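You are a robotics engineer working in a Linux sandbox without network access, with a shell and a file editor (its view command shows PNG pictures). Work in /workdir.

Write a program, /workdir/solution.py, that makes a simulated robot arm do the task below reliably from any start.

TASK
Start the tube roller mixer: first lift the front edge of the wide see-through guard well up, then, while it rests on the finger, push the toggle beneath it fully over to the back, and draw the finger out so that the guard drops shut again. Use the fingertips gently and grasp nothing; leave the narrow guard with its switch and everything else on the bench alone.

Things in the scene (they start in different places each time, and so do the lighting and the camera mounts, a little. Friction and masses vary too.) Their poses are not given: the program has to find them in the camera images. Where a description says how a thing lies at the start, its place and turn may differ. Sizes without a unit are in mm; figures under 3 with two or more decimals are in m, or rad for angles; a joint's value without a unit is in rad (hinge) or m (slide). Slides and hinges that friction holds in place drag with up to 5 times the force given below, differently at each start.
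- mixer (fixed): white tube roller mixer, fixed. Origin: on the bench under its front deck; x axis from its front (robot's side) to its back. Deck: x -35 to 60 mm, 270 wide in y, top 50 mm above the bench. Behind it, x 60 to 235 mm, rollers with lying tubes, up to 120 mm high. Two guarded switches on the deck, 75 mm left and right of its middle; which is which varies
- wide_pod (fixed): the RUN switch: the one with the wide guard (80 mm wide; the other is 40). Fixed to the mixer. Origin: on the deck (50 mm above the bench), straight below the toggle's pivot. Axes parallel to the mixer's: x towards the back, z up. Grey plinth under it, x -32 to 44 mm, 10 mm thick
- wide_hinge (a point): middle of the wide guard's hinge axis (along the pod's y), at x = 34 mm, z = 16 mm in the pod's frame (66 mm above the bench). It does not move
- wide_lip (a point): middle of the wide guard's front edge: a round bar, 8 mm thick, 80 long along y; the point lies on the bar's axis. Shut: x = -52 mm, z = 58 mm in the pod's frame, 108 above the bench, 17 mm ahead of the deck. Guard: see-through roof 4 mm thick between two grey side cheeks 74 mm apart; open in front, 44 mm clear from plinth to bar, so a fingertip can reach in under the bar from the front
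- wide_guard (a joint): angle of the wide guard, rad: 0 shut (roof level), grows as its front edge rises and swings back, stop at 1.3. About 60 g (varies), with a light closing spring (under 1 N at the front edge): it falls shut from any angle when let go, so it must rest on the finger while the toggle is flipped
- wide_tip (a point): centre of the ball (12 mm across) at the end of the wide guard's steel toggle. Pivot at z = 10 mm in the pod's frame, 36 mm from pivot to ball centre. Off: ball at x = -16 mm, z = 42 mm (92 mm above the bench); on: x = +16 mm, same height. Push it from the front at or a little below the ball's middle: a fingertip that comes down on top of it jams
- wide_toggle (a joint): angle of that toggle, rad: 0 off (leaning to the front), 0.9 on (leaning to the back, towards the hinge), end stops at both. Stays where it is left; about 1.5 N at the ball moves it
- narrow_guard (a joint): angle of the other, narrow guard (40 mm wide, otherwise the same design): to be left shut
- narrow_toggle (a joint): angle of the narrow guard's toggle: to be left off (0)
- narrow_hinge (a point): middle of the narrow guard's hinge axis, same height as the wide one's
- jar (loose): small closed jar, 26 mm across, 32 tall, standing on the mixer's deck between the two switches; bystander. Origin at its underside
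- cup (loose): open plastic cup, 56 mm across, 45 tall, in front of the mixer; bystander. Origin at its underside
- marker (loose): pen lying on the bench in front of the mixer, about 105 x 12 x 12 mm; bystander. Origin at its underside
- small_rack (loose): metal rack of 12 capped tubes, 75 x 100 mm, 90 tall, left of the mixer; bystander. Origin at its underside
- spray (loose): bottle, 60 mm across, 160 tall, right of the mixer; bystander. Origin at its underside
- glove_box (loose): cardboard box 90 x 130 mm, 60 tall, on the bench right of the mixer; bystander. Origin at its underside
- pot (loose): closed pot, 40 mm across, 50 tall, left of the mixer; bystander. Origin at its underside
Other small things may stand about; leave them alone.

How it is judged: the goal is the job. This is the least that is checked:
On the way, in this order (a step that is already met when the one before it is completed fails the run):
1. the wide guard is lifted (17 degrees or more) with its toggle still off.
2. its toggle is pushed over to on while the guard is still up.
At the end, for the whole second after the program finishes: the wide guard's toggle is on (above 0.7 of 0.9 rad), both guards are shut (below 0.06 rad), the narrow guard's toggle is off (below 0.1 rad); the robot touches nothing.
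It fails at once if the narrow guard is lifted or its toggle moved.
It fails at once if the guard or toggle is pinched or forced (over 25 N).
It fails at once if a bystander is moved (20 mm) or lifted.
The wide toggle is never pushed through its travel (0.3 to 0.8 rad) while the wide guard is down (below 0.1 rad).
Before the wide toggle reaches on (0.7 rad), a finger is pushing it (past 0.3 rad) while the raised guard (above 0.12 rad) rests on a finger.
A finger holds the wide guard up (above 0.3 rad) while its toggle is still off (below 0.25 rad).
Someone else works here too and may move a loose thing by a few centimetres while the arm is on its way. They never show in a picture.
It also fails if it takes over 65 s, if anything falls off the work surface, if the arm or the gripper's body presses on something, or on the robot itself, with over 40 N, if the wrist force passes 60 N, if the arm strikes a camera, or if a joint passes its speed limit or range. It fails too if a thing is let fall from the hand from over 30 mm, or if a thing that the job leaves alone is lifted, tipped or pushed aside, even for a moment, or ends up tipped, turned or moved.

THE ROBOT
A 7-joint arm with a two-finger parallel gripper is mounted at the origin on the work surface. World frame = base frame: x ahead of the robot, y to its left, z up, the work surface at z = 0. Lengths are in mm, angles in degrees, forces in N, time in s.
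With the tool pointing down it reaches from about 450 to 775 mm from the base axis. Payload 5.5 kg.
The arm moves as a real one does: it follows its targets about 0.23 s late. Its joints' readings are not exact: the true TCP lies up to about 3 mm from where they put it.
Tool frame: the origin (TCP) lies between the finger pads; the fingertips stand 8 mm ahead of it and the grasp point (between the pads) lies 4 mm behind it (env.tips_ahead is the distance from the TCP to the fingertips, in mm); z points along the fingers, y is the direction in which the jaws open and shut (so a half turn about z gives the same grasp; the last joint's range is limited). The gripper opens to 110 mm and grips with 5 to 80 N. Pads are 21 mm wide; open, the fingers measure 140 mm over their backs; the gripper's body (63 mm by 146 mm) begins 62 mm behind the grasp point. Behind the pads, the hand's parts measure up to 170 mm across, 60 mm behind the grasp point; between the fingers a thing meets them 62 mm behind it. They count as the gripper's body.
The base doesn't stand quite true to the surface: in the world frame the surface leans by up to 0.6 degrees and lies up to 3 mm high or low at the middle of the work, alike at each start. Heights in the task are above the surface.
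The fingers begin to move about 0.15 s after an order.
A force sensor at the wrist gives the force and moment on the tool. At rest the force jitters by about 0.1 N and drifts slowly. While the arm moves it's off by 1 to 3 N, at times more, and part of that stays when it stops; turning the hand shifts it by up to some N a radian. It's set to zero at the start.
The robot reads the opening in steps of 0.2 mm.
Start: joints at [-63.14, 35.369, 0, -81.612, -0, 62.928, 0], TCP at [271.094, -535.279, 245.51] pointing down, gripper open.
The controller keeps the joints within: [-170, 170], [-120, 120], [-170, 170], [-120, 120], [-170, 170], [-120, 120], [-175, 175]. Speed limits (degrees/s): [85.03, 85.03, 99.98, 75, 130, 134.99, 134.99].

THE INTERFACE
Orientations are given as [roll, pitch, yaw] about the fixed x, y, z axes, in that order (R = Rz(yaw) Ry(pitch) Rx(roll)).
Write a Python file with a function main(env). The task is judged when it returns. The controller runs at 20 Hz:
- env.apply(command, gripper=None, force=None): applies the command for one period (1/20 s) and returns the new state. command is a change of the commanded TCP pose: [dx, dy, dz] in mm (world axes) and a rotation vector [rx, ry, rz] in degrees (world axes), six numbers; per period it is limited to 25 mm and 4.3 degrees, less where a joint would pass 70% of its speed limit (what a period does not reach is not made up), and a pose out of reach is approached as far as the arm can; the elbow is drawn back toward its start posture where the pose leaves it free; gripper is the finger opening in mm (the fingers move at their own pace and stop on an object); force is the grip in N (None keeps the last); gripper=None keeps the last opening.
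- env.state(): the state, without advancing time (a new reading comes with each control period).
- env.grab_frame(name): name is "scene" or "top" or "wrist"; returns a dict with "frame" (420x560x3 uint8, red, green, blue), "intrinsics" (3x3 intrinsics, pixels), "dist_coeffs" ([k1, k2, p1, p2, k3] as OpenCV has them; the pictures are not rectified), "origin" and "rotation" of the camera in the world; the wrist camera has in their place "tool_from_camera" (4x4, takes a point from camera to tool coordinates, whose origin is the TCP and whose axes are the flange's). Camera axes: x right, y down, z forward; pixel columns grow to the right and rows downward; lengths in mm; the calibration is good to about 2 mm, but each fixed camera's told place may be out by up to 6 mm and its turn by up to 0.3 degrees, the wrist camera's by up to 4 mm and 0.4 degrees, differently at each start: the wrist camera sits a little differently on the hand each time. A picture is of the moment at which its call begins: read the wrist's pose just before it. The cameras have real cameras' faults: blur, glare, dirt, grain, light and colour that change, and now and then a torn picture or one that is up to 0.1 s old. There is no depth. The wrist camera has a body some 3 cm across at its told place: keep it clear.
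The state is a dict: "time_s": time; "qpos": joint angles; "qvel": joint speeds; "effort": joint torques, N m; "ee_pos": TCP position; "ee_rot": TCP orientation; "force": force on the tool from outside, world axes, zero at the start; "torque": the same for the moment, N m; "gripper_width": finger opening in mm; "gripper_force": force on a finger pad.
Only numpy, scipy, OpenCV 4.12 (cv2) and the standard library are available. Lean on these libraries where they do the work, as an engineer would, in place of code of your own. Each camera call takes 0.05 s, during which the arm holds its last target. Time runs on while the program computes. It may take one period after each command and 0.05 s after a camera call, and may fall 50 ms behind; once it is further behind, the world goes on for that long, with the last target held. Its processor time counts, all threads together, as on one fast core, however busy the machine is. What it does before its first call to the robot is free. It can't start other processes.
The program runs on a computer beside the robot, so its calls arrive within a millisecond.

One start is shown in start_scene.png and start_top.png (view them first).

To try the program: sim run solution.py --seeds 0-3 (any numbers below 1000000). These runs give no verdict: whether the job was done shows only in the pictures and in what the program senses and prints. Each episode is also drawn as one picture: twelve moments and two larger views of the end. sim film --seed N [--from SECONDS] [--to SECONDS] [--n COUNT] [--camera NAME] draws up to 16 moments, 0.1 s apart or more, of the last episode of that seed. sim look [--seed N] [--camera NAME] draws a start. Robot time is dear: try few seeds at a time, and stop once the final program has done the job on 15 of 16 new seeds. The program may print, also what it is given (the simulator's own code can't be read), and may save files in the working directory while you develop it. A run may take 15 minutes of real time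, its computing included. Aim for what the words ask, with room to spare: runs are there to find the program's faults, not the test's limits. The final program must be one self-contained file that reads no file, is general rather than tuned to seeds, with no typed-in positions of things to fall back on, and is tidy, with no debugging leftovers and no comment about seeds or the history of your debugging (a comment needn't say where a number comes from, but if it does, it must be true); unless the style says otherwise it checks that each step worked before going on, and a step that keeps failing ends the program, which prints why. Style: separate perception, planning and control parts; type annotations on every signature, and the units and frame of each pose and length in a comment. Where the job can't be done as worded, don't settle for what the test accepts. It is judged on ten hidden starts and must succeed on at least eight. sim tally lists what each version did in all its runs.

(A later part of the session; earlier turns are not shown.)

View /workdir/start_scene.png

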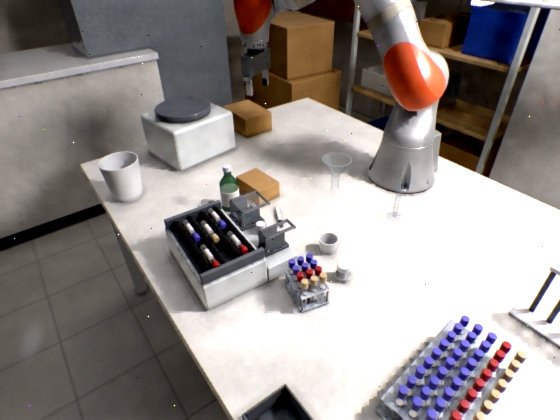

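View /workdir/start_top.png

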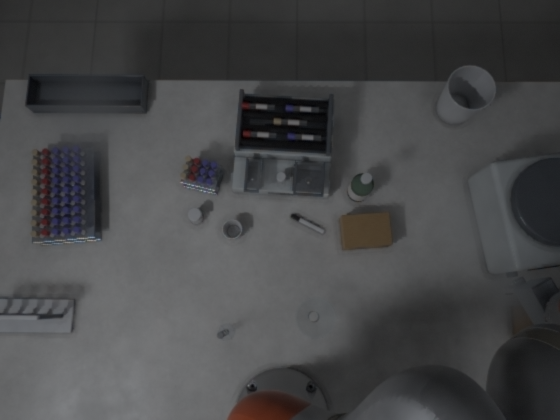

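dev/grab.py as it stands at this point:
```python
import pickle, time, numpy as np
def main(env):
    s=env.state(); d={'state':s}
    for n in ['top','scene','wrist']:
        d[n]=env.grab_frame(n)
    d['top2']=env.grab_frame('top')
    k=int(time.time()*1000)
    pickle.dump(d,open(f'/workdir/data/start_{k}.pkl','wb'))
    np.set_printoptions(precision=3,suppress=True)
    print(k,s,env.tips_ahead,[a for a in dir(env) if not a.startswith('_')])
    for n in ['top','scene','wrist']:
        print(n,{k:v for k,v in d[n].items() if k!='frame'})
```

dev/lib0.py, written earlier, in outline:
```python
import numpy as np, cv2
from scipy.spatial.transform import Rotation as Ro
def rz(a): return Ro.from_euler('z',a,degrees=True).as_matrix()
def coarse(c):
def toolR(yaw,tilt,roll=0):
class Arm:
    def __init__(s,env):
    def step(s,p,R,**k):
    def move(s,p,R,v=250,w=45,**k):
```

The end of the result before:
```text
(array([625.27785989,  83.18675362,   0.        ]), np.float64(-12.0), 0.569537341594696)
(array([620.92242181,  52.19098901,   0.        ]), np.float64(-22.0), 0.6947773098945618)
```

```bash
cd /workdir; sim run dev/explore.py --seeds 3; sim run dev/explore.py --seeds 5; ls data pics
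```

```text
seed 3: ran (19.4 s)
  peaks (forces smoothed over 0.04 s; joint_speed as a share of its limit): {'wrist_N': 1.2, 'joint_speed': 0.7}
  printed:
    [617.  225.9   0. ] -60.0 0.6617472171783447
    7.6 [-0.03 -0.05  0.06] [ 32.66  39.9   -4.25 -69.18 -16.13  71.5   94.61] [-0.14 -0.31 -0.19] 109.984
    9.4 [-0.06 -0.06  0.11] [ 37.61  56.94  -8.08 -54.51 -16.13  70.77  98.72] [-0.23 -0.14 -0.13] 109.984
    11.3 [-27.99   5.74  -4.12] [ 31.2   82.04  -6.89  -3.39 -12.48 106.89  85.46] [-0.15 -0.13 -0.35] 60.032000000000004
    14.0 [82.74 68.27 -3.11] [ 40.92  36.82 -13.25 -92.41 -18.12  39.59 106.83] [-0.09  0.07 -0.07] 60.032000000000004
    15.9 [82.21 66.98 -2.91] [ 41.4   58.91 -10.96 -53.32 -15.62  81.46  98.15] [-0.04 -0.15 -0.32] 0.448
    18.0 [82.2  66.97 -2.93] [ 23.68  74.18   2.56 -16.91   2.3   99.41  81.32] [ 0.04  0.04 -0.2 ] 0.448
seed 3 drawn, picture: /workdir/pics/film_3_3.png
1 run
seed 5: ran (17.62 s, 0.07 s of it while the program computed)
  peaks (forces smoothed over 0.04 s; joint_speed as a share of its limit): {'wrist_N': 1.2, 'joint_speed': 0.7}
  printed:
    [570. -40.   0.] 0.0 0.6663785576820374
    5.8167 [-0.03 -0.05  0.02] [ -14.69   16.45   11.47 -105.72   -3.01   40.21   -2.18] [-0.46 -0.93 -0.25] 109.984
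    7.6167 [-0.01 -0.03  0.07] [   1.54   21.13    3.94 -118.9   -10.43   18.36   14.21] [-0.72 -0.76 -0.35] 109.984
    9.5167 [-0.03 -0.02  0.01] [  33.69   33.41  -14.28 -100.24  -29.46   45.63   39.27] [-0.5  -0.13 -0.07] 60.032000000000004
    12.2167 [-0.34 28.67 -0.88] [-38.08  34.12  16.8  -97.74  20.23  45.15 -35.82] [-0.43 -0.69 -0.21] 60.032000000000004
    14.1167 [-0.34 28.65 -0.91] [  -4.83   21.75   -4.28 -118.31   -1.76   17.7    -7.31] [-0.39 -0.49 -0.19] 0.448
    16.2167 [-0.36 28.61 -0.9 ] [  3.87  36.57  -3.57 -88.3   -3.35  65.47   0.6 ] [-0.1  -0.53  0.04] 0.448
seed 5 drawn, picture: /workdir/pics/film_4_5.png
1 run
data:
ex_570_-40_0.pkl
ex_617_225_-60.pkl
start_1799215219800.pkl
start_1799215225397.pkl

pics:
film_3_3.png
film_4_5.png
look_1.png
look_10.png
look_11.png
look_12.png
look_13.png
look_2.png
look_3.png
look_4.png
look_5.png
look_6.png
look_7.png
look_8.png
look_9.png
o.png
scenes.png
tops.png
```

View /workdir/pics/film_4_5.png

```bash
cd /workdir; python3 -c "
import pickle,cv2,numpy as np
for n,f in [('a','ex_570_-40_0'),('b','ex_617_225_-60')]:
  d=pickle.load(open(f'data/{f}.pkl','rb'))
  I=[v[1]['frame'][...,::-1] for v in d['views']]
  cv2.imwrite(f'pics/v{n}.png',np.vstack([np.hstack(I[:3]),np.hstack(I[3:])]))
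"
```

View /workdir/pics/va.png

View /workdir/pics/vb.png

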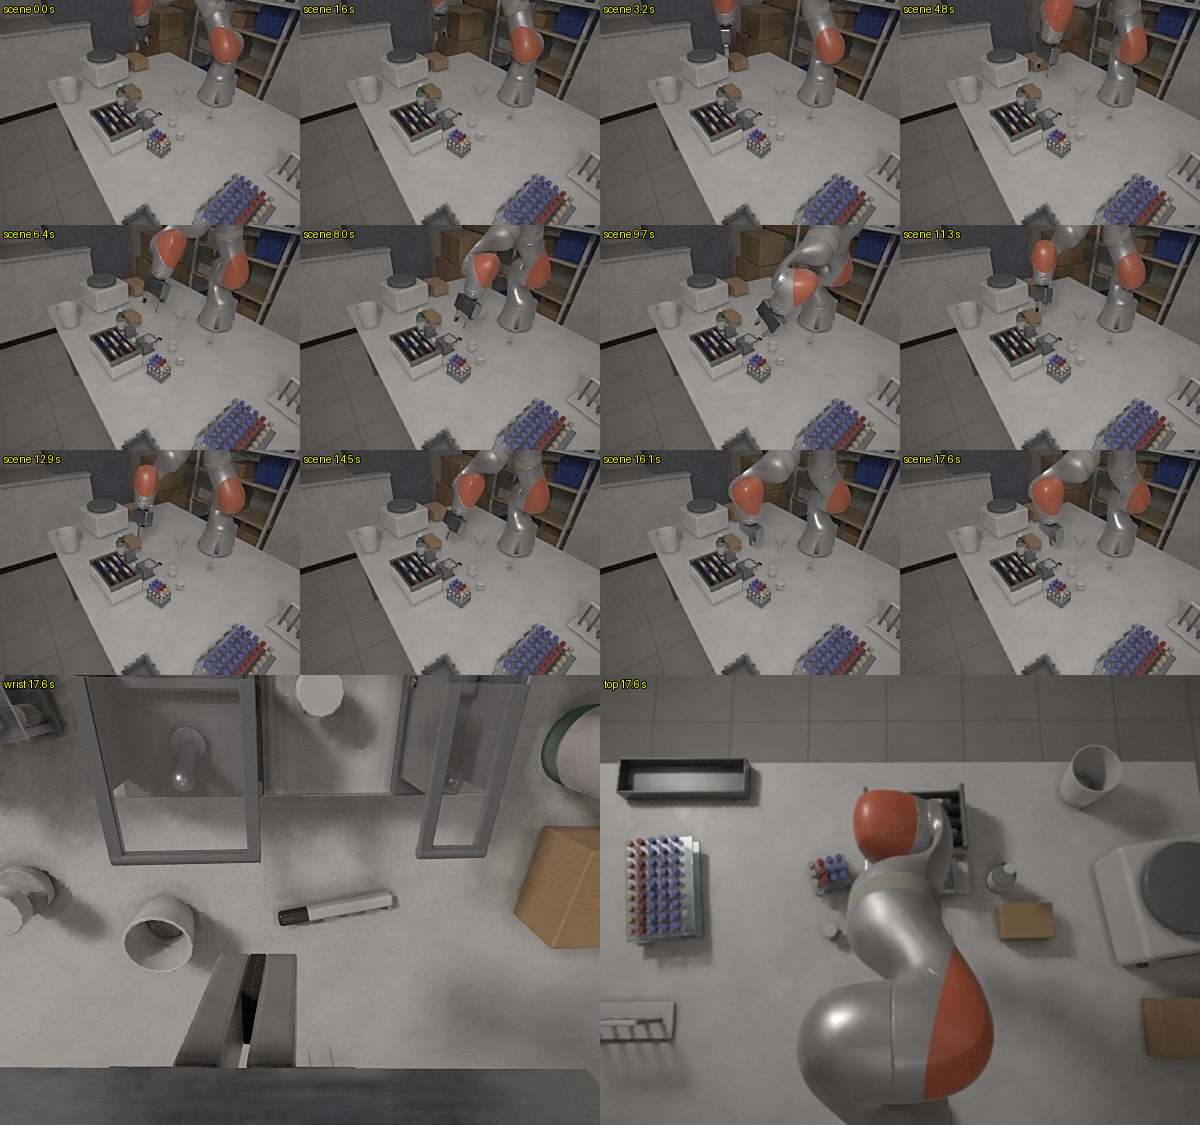

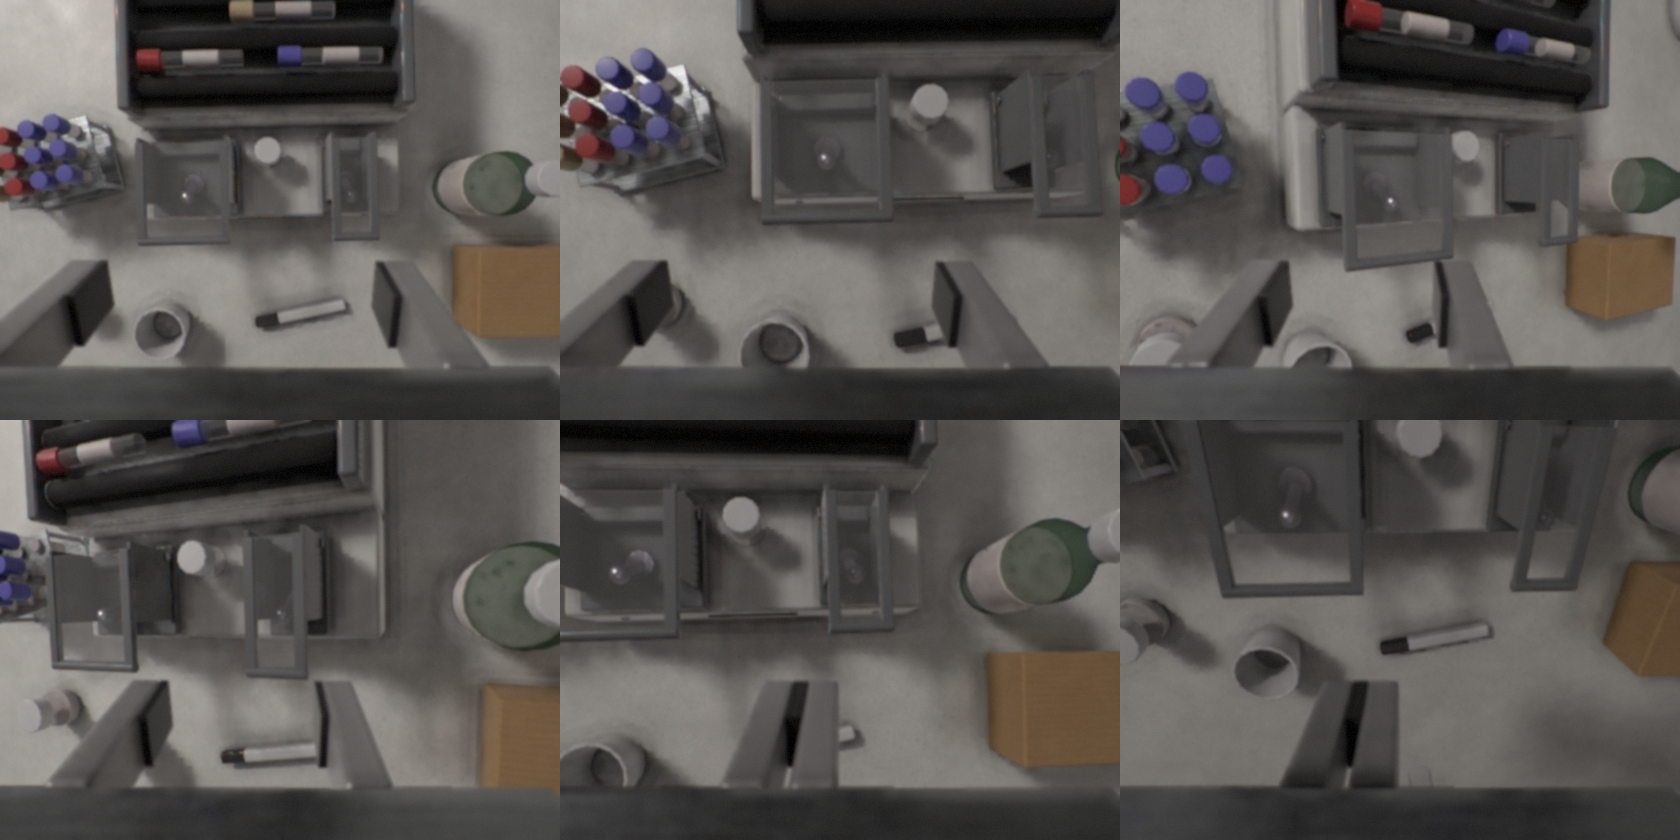

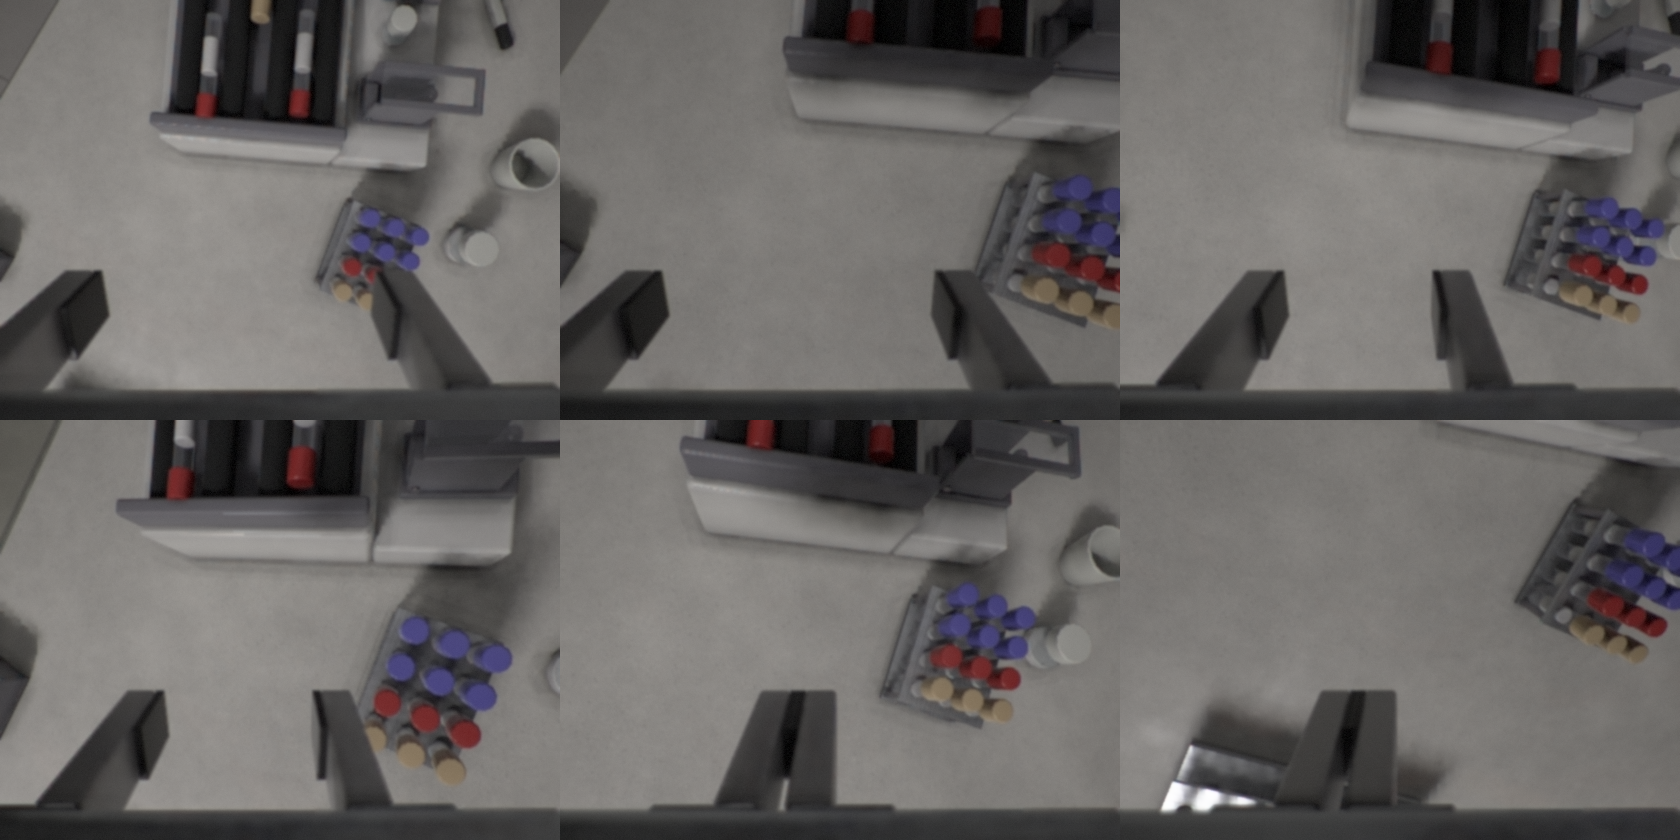

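```bash
cd /workdir; cat > dev/grab.py <<'E'
import pickle, time, numpy as np
def main(env):
    d={n:env.grab_frame(n) for n in ['top','scene','wrist']}
    d['state']=env.state()
    pickle.dump(d,open(f'/workdir/data/start_{int(abs(d["top"]["origin"][0])*1000)}.pkl','wb'))
E
sim run dev/grab.py --seeds 10-27 | grep -c ran;  python3 -c "
import pickle,cv2,numpy as np
d=pickle.load(open('data/ex_570_-40_0.pkl','rb'))
V=[v[1]['frame'][...,::-1] for v in d['views']]
z=lambda I,x,y:cv2.convertScaleAbs(cv2.resize(I[y:y+190,x:x+220],None,fx=4,fy=4,interpolation=cv2.INTER_CUBIC),alpha=1.7)
cv2.imwrite('pics/z.png',np.vstack([np.hstack([z(V[1],160,50),z(V[2],170,100)]),np.hstack([z(V[3],30,90),z(V[4],120,230)])]))
"
```

View /workdir/pics/z.png

```text
18
```

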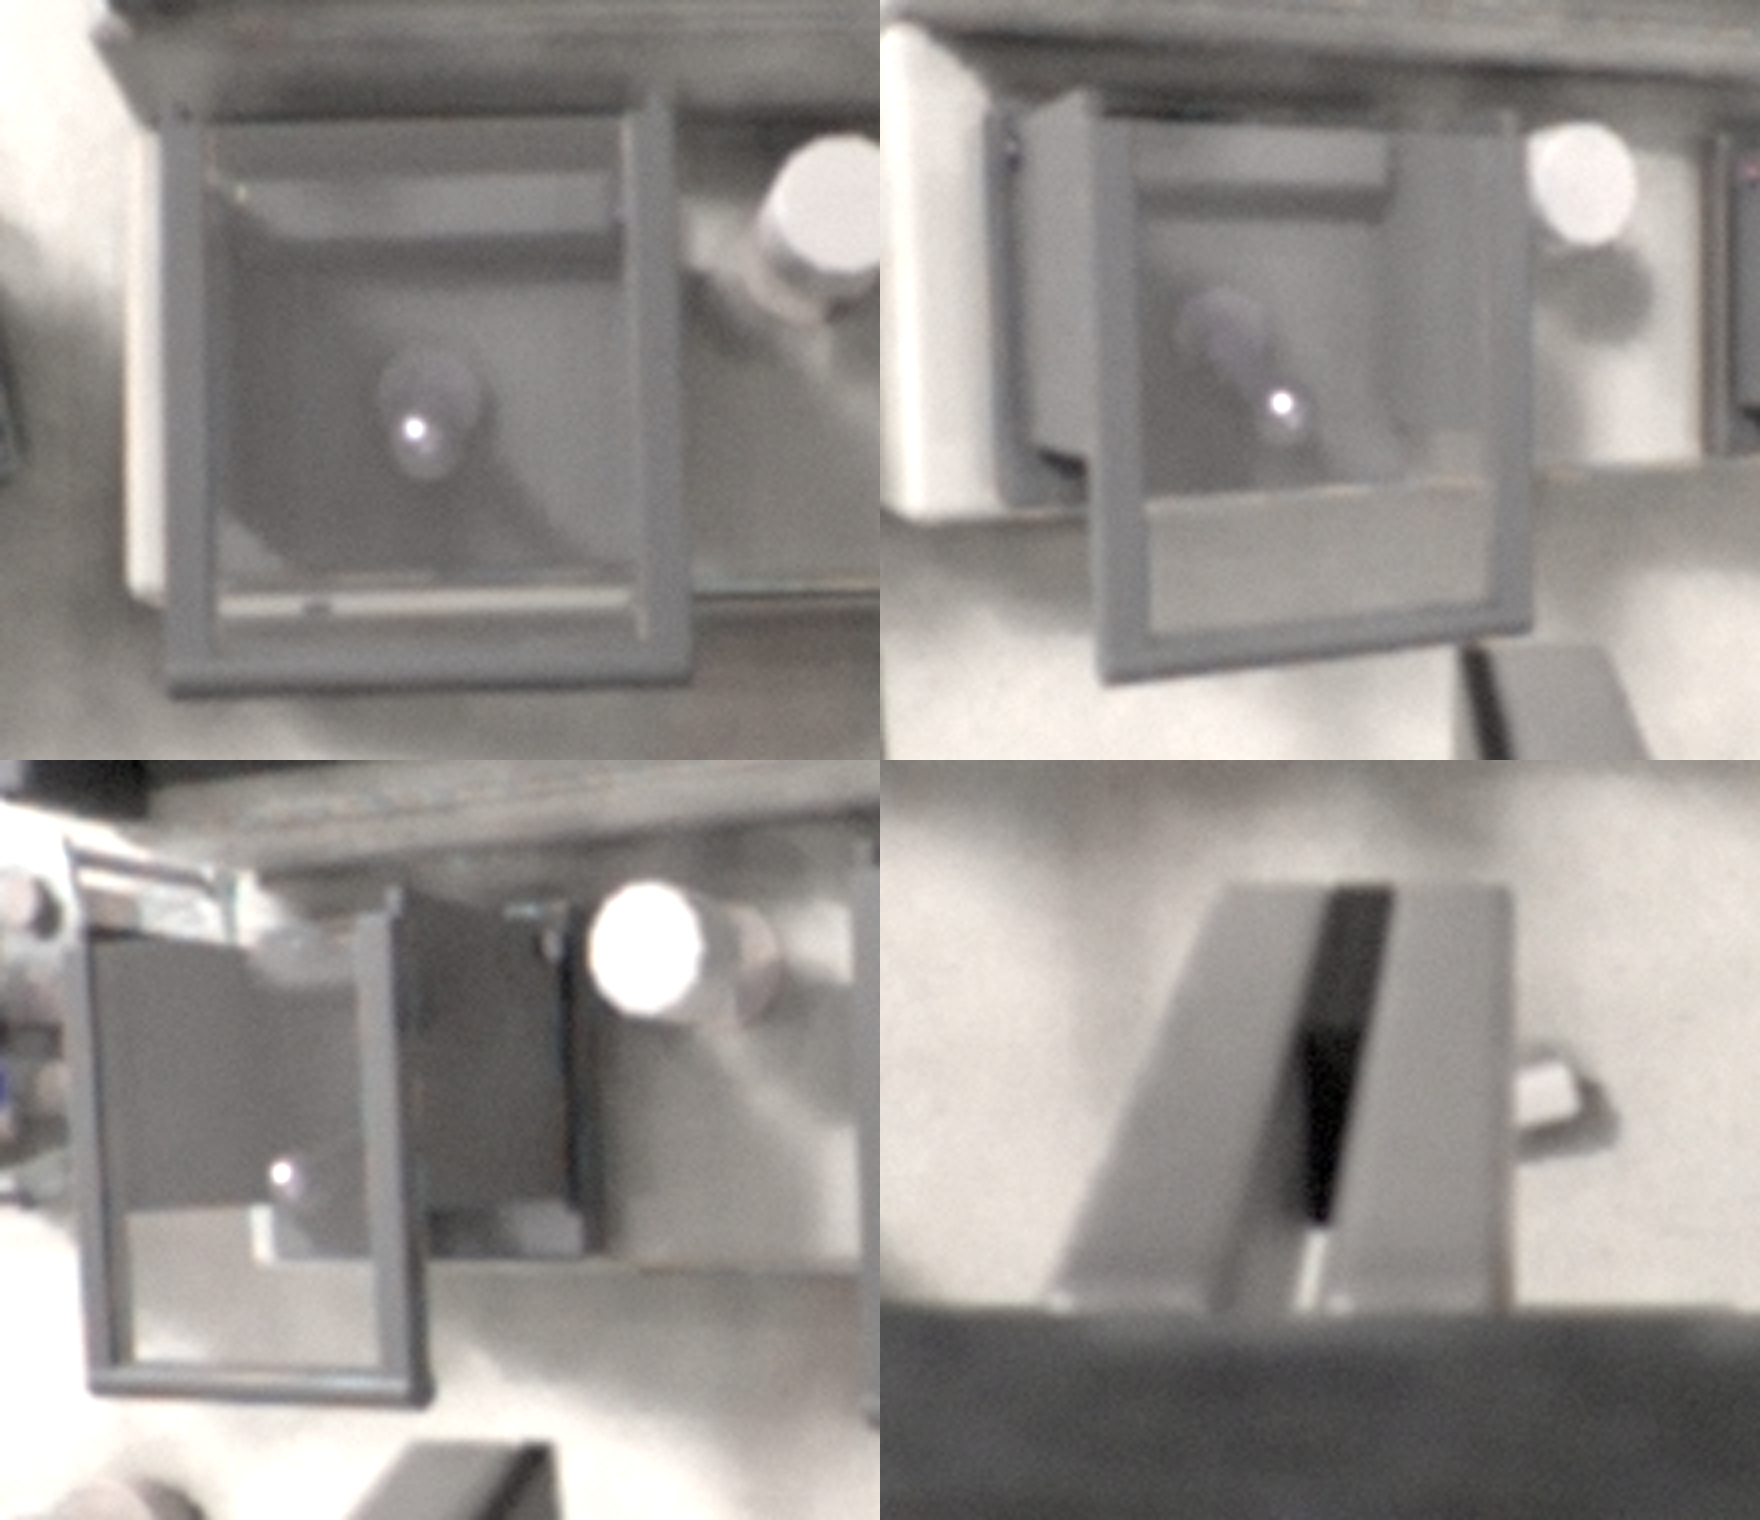

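```bash
cd /workdir; cat > dev/ortho2.py <<'E'
import pickle,glob,cv2,sys,numpy as np
sys.path.insert(0,'dev')
from lib0 import *
def ortho(c,o,yaw,z=100):
    R=Ro.from_euler('xyz',c['rotation'],degrees=True).as_matrix()
    xs=np.arange(280,-120,-1.);ys=np.arange(200,-200,-1.)
    X,Y=np.meshgrid(xs,ys,indexing='ij')
    P=(np.stack([X,Y,0*X+z],-1)@rz(yaw).T+o-c['origin'])@R
    K=c['intrinsics']
    u=K[0,0]*P[...,0]/P[...,2]+K[0,2];v=K[1,1]*P[...,1]/P[...,2]+K[1,2]
    I=cv2.remap(c['frame'],u.astype('f4'),v.astype('f4'),cv2.INTER_CUBIC)[...,::-1].copy()
    return cv2.convertScaleAbs(I,alpha=150/np.median(I))
if __name__=='__main__':
  out=[]
  for f in sorted(glob.glob('data/start_*'))+glob.glob('data/ex_*'):
    d=pickle.load(open(f,'rb')); c=d['top']; o,yaw,m=coarse(c); print(f,o.round(),yaw,round(m,2))
    out.append(ortho(c,o,yaw))
  out=out[:20]
  cv2.imwrite('pics/o.png',np.vstack([np.hstack(out[i:i+5]) for i in range(0,20,5)]))
E
python3 dev/ortho2.py
```

View /workdir/pics/o.png

```text
data/start_1799215219800.pkl [625.  83.   0.] -12.0 0.57
data/start_1799215225397.pkl [621.  52.   0.] -22.0 0.69
data/start_288047.pkl [ 611. -145.    0.] 8.0 0.73
data/start_290372.pkl [474. -78.   0.] -4.0 0.47
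data/start_290850.pkl [601. 175.   0.] -12.0 0.69
data/start_290977.pkl [539. -19.   0.] -8.0 0.61
data/start_294354.pkl [ 575. -137.    0.] 8.0 0.66
data/start_294361.pkl [596.  11.   0.] 16.0 0.77
data/start_303068.pkl [582. 152.   0.] 0.0 0.75
data/start_304095.pkl [572. -41.   0.] -48.0 0.74
data/start_305497.pkl [602. -92.   0.] 14.0 0.83
data/start_306147.pkl [619. -55.   0.] -24.0 0.62
data/start_314618.pkl [ 580. -137.    0.] 16.0 0.72
data/start_315333.pkl [608.  76.   0.] -34.0 0.72
data/start_315801.pkl [589.  17.   0.] 12.0 0.73
data/start_317029.pkl [631.   9.   0.] -24.0 0.68
data/start_317713.pkl [621. 314.   0.] -60.0 0.58
data/start_319945.pkl [ 566. -120.    0.] 14.0 0.74
data/start_320218.pkl [652. -82.   0.] -10.0 0.76
data/start_321505.pkl [ 541. -102.    0.] -26.0 0.79
data/ex_570_-40_0.pkl [570. -40.   0.] 0.0 0.67
data/ex_617_225_-60.pkl [617. 226.   0.] -60.0 0.66
```

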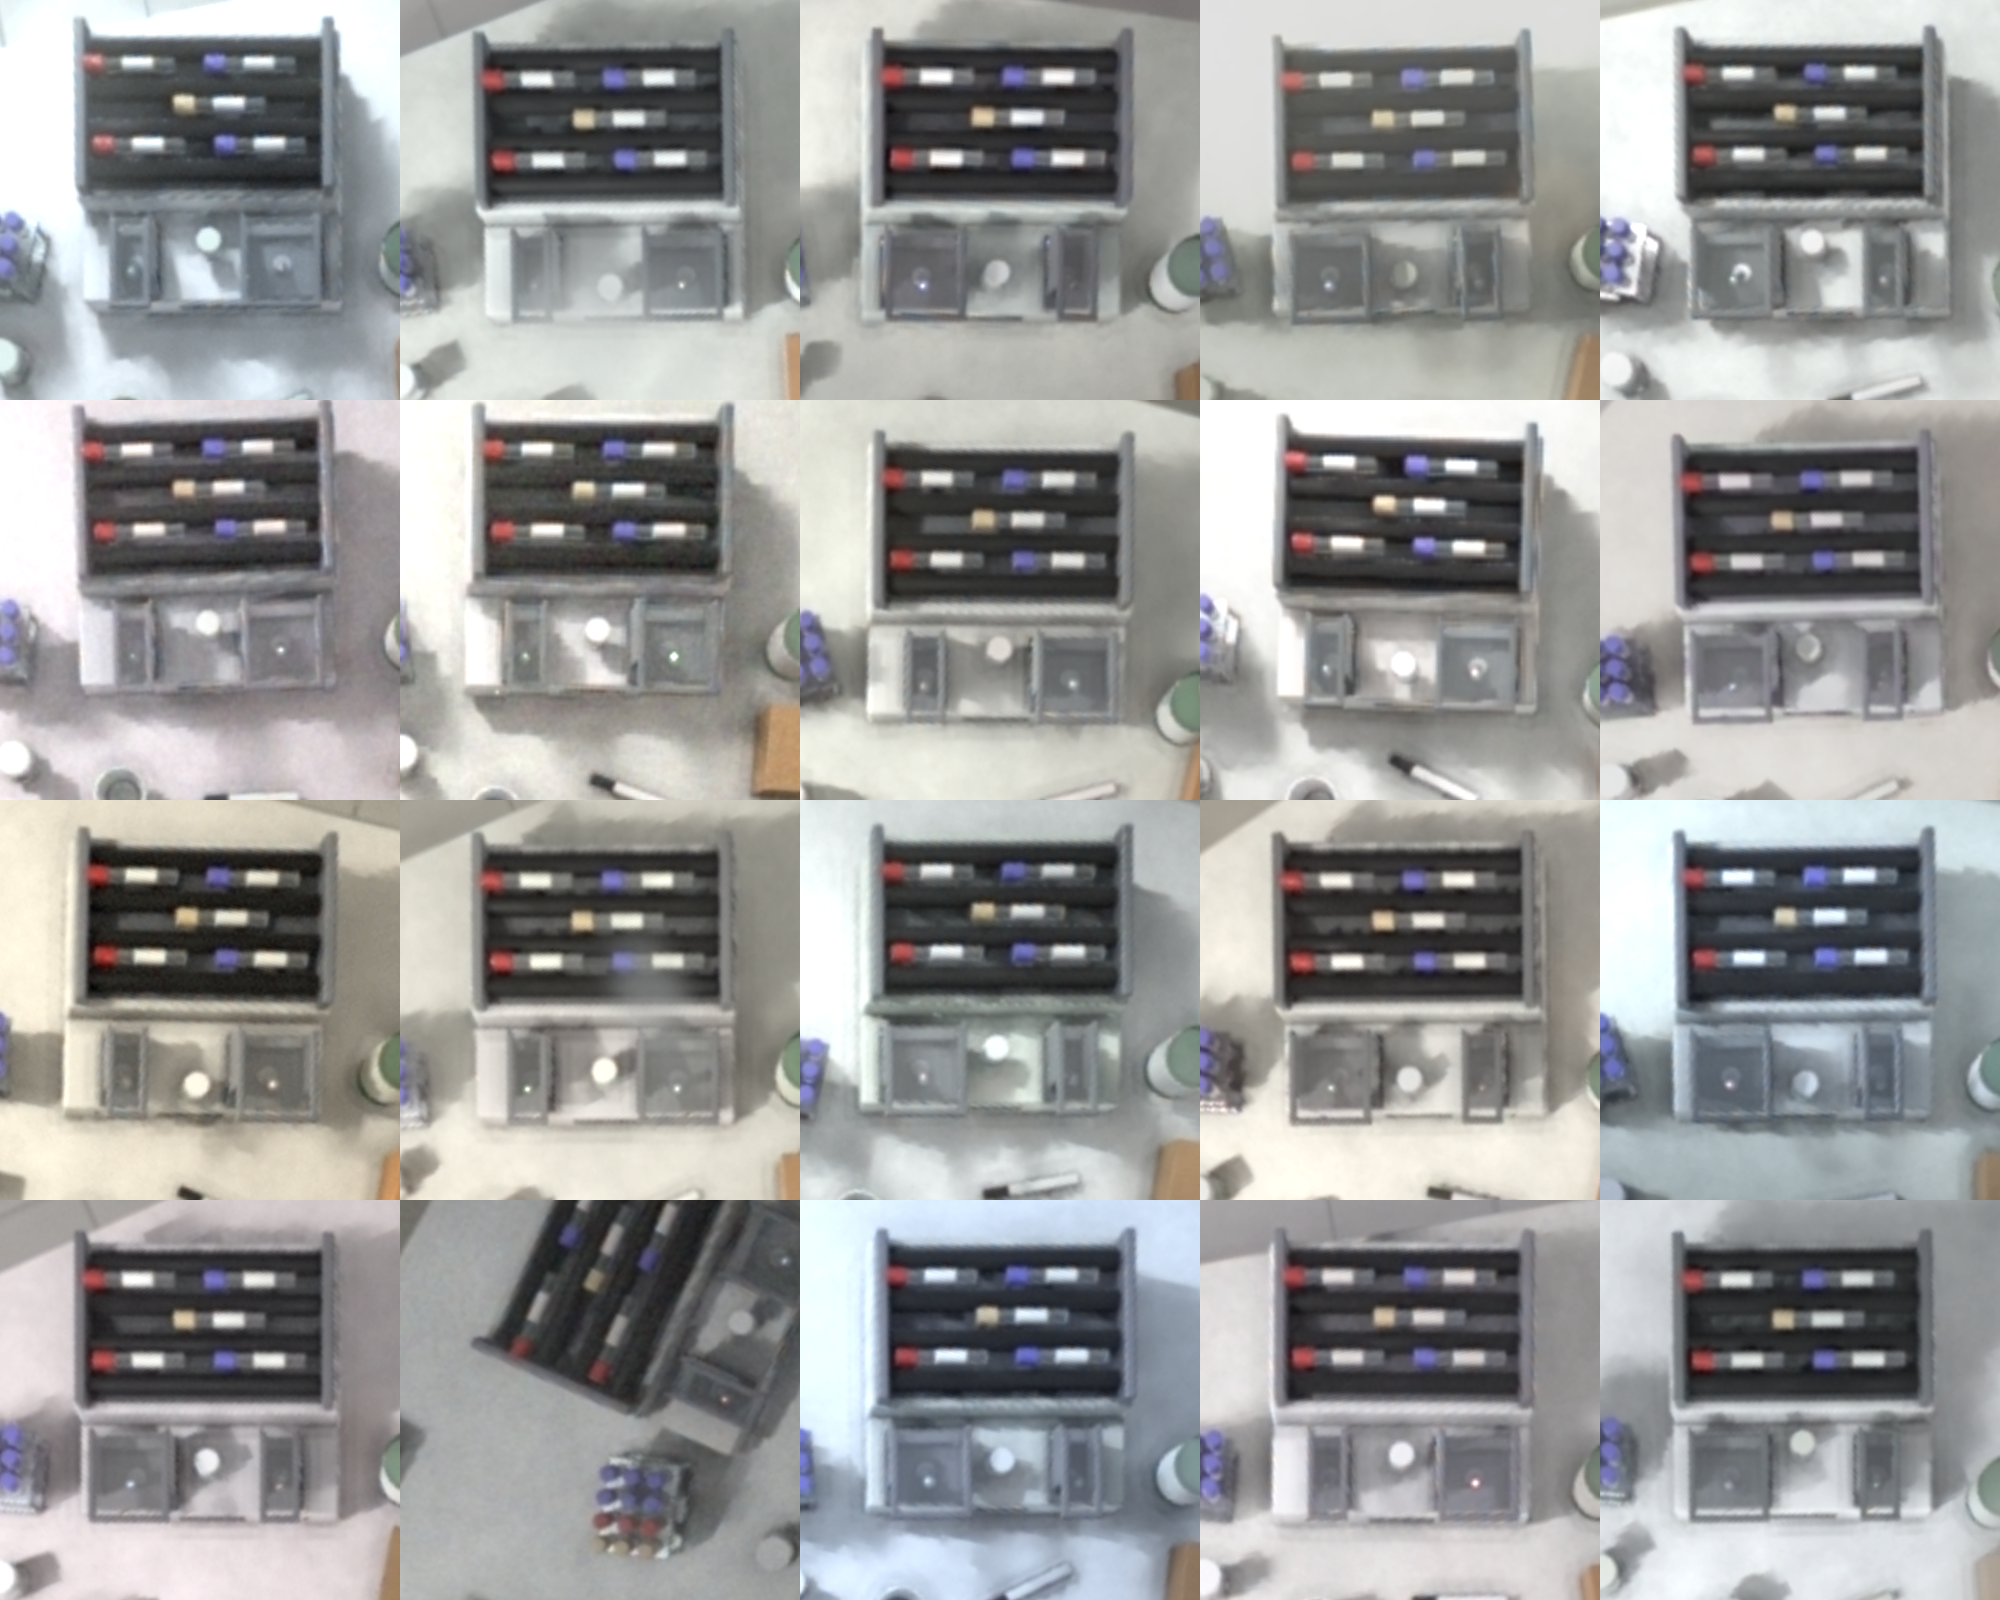

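```bash
cd /workdir; cat > dev/lib1.py <<'E'
import numpy as np, cv2
from scipy.spatial.transform import Rotation as Ro
def rz(a): return Ro.from_euler('z',a,degrees=True).as_matrix()
def coarse(c):
    R=Ro.from_euler('xyz',c['rotation'],degrees=True).as_matrix()
    S=3.
    xs=np.arange(350,1100,S);ys=np.arange(-550,550,S)
    X,Y=np.meshgrid(xs,ys,indexing='ij')
    P=(np.stack([X,Y,0*X+100],-1)-c['origin'])@R
    K=c['intrinsics']
    u=K[0,0]*P[...,0]/P[...,2]+K[0,2];v=K[1,1]*P[...,1]/P[...,2]+K[1,2]
    g=cv2.GaussianBlur(cv2.cvtColor(c['frame'],cv2.COLOR_RGB2GRAY).astype('f4'),(0,0),.6)
    I=np.log(cv2.remap(g,u.astype('f4'),v.astype('f4'),cv2.INTER_LINEAR,borderMode=cv2.BORDER_REPLICATE)+8)
    I=cv2.morphologyEx(I,cv2.MORPH_OPEN,cv2.getStructuringElement(cv2.MORPH_ELLIPSE,(9,9))) if 0 else I
    t=np.arange(-60,61)*S; A,B=np.meshgrid(t,t,indexing='ij')
    best=[]
    for yaw in np.arange(-80,81,2.):
        cs,sn=np.cos(np.radians(yaw)),np.sin(np.radians(yaw))
        a=cs*A+sn*B; b=-sn*A+cs*B
        dist=np.maximum(abs(a)-77,abs(b)-120)
        inn=((dist<0)&(dist>-20)).astype('f4')
        out=((dist>0)&(dist<20)).astype('f4')
        T=out/out.sum()-inn/inn.sum()
        r=cv2.filter2D(I,-1,T,borderType=cv2.BORDER_REPLICATE)
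        _,m,_,l=cv2.minMaxLoc(r)
        best.append((m,yaw,xs[l[1]],ys[l[0]]))
    m,yaw,x,y=max(best)
    second=max(b[0] for b in best if abs(b[1]-yaw)>20)
    o=np.array([x,y,0])-rz(yaw)@[147,0,0]
    return o,yaw,(round(m,2),round(second,2))
E
sed -i 's/from lib0/from lib1/; s/round(m,2))/m)/' dev/ortho2.py; time python3 dev/ortho2.py;  python3 -c "
import pickle,cv2,numpy as np
d=pickle.load(open('data/start_290372.pkl','rb'))
cv2.imwrite('pics/z.png',np.hstack([d[n]['frame'][...,::-1] for n in ['top','scene']]))"
```

View /workdir/pics/o.png

View /workdir/pics/z.png

```text
data/start_1799215219800.pkl [644.  78.   0.] -12.0 (0.71, 0.36)
data/start_1799215225397.pkl [631.  48.   0.] -22.0 (0.8, 0.4)
data/start_288047.pkl [ 621. -141.    0.] 8.0 (0.88, 0.4)
data/start_290372.pkl [482. -83.   0.] -2.0 (0.58, 0.27)
data/start_290850.pkl [611. 171.   0.] -12.0 (0.86, 0.45)
data/start_290977.pkl [576. -28.   0.] -6.0 (0.77, 0.38)
data/start_294354.pkl [ 609. -132.    0.] 8.0 (0.83, 0.42)
data/start_294361.pkl [605.  12.   0.] 16.0 (0.89, 0.44)
data/start_303068.pkl [599. 152.   0.] 0.0 (0.96, 0.48)
data/start_304095.pkl [579. -48.   0.] -48.0 (0.84, 0.44)
data/start_305497.pkl [612. -94.   0.] 14.0 (0.94, 0.45)
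data/start_306147.pkl [627. -58.   0.] -24.0 (0.74, 0.36)
data/start_314618.pkl [ 593. -132.    0.] 16.0 (0.88, 0.45)
data/start_315333.pkl [615.  69.   0.] -34.0 (0.85, 0.44)
data/start_315801.pkl [599.  19.   0.] 12.0 (0.9, 0.45)
data/start_317029.pkl [639.   5.   0.] -24.0 (0.81, 0.41)
data/start_317713.pkl [576. 110.   0.] 6.0 (0.75, 0.39)
data/start_319945.pkl [ 579. -121.    0.] 14.0 (0.92, 0.47)
data/start_320218.pkl [661. -83.   0.] -10.0 (0.85, 0.41)
data/start_321505.pkl [ 551. -108.    0.] -26.0 (0.89, 0.44)
data/ex_570_-40_0.pkl [590. -40.   0.] 0.0 (0.82, 0.41)
data/ex_617_225_-60.pkl [581. -17.   0.] 26.0 (0.83, 0.39)

real	0m48.848s
user	0m44.201s
sys	0m1.798s
```

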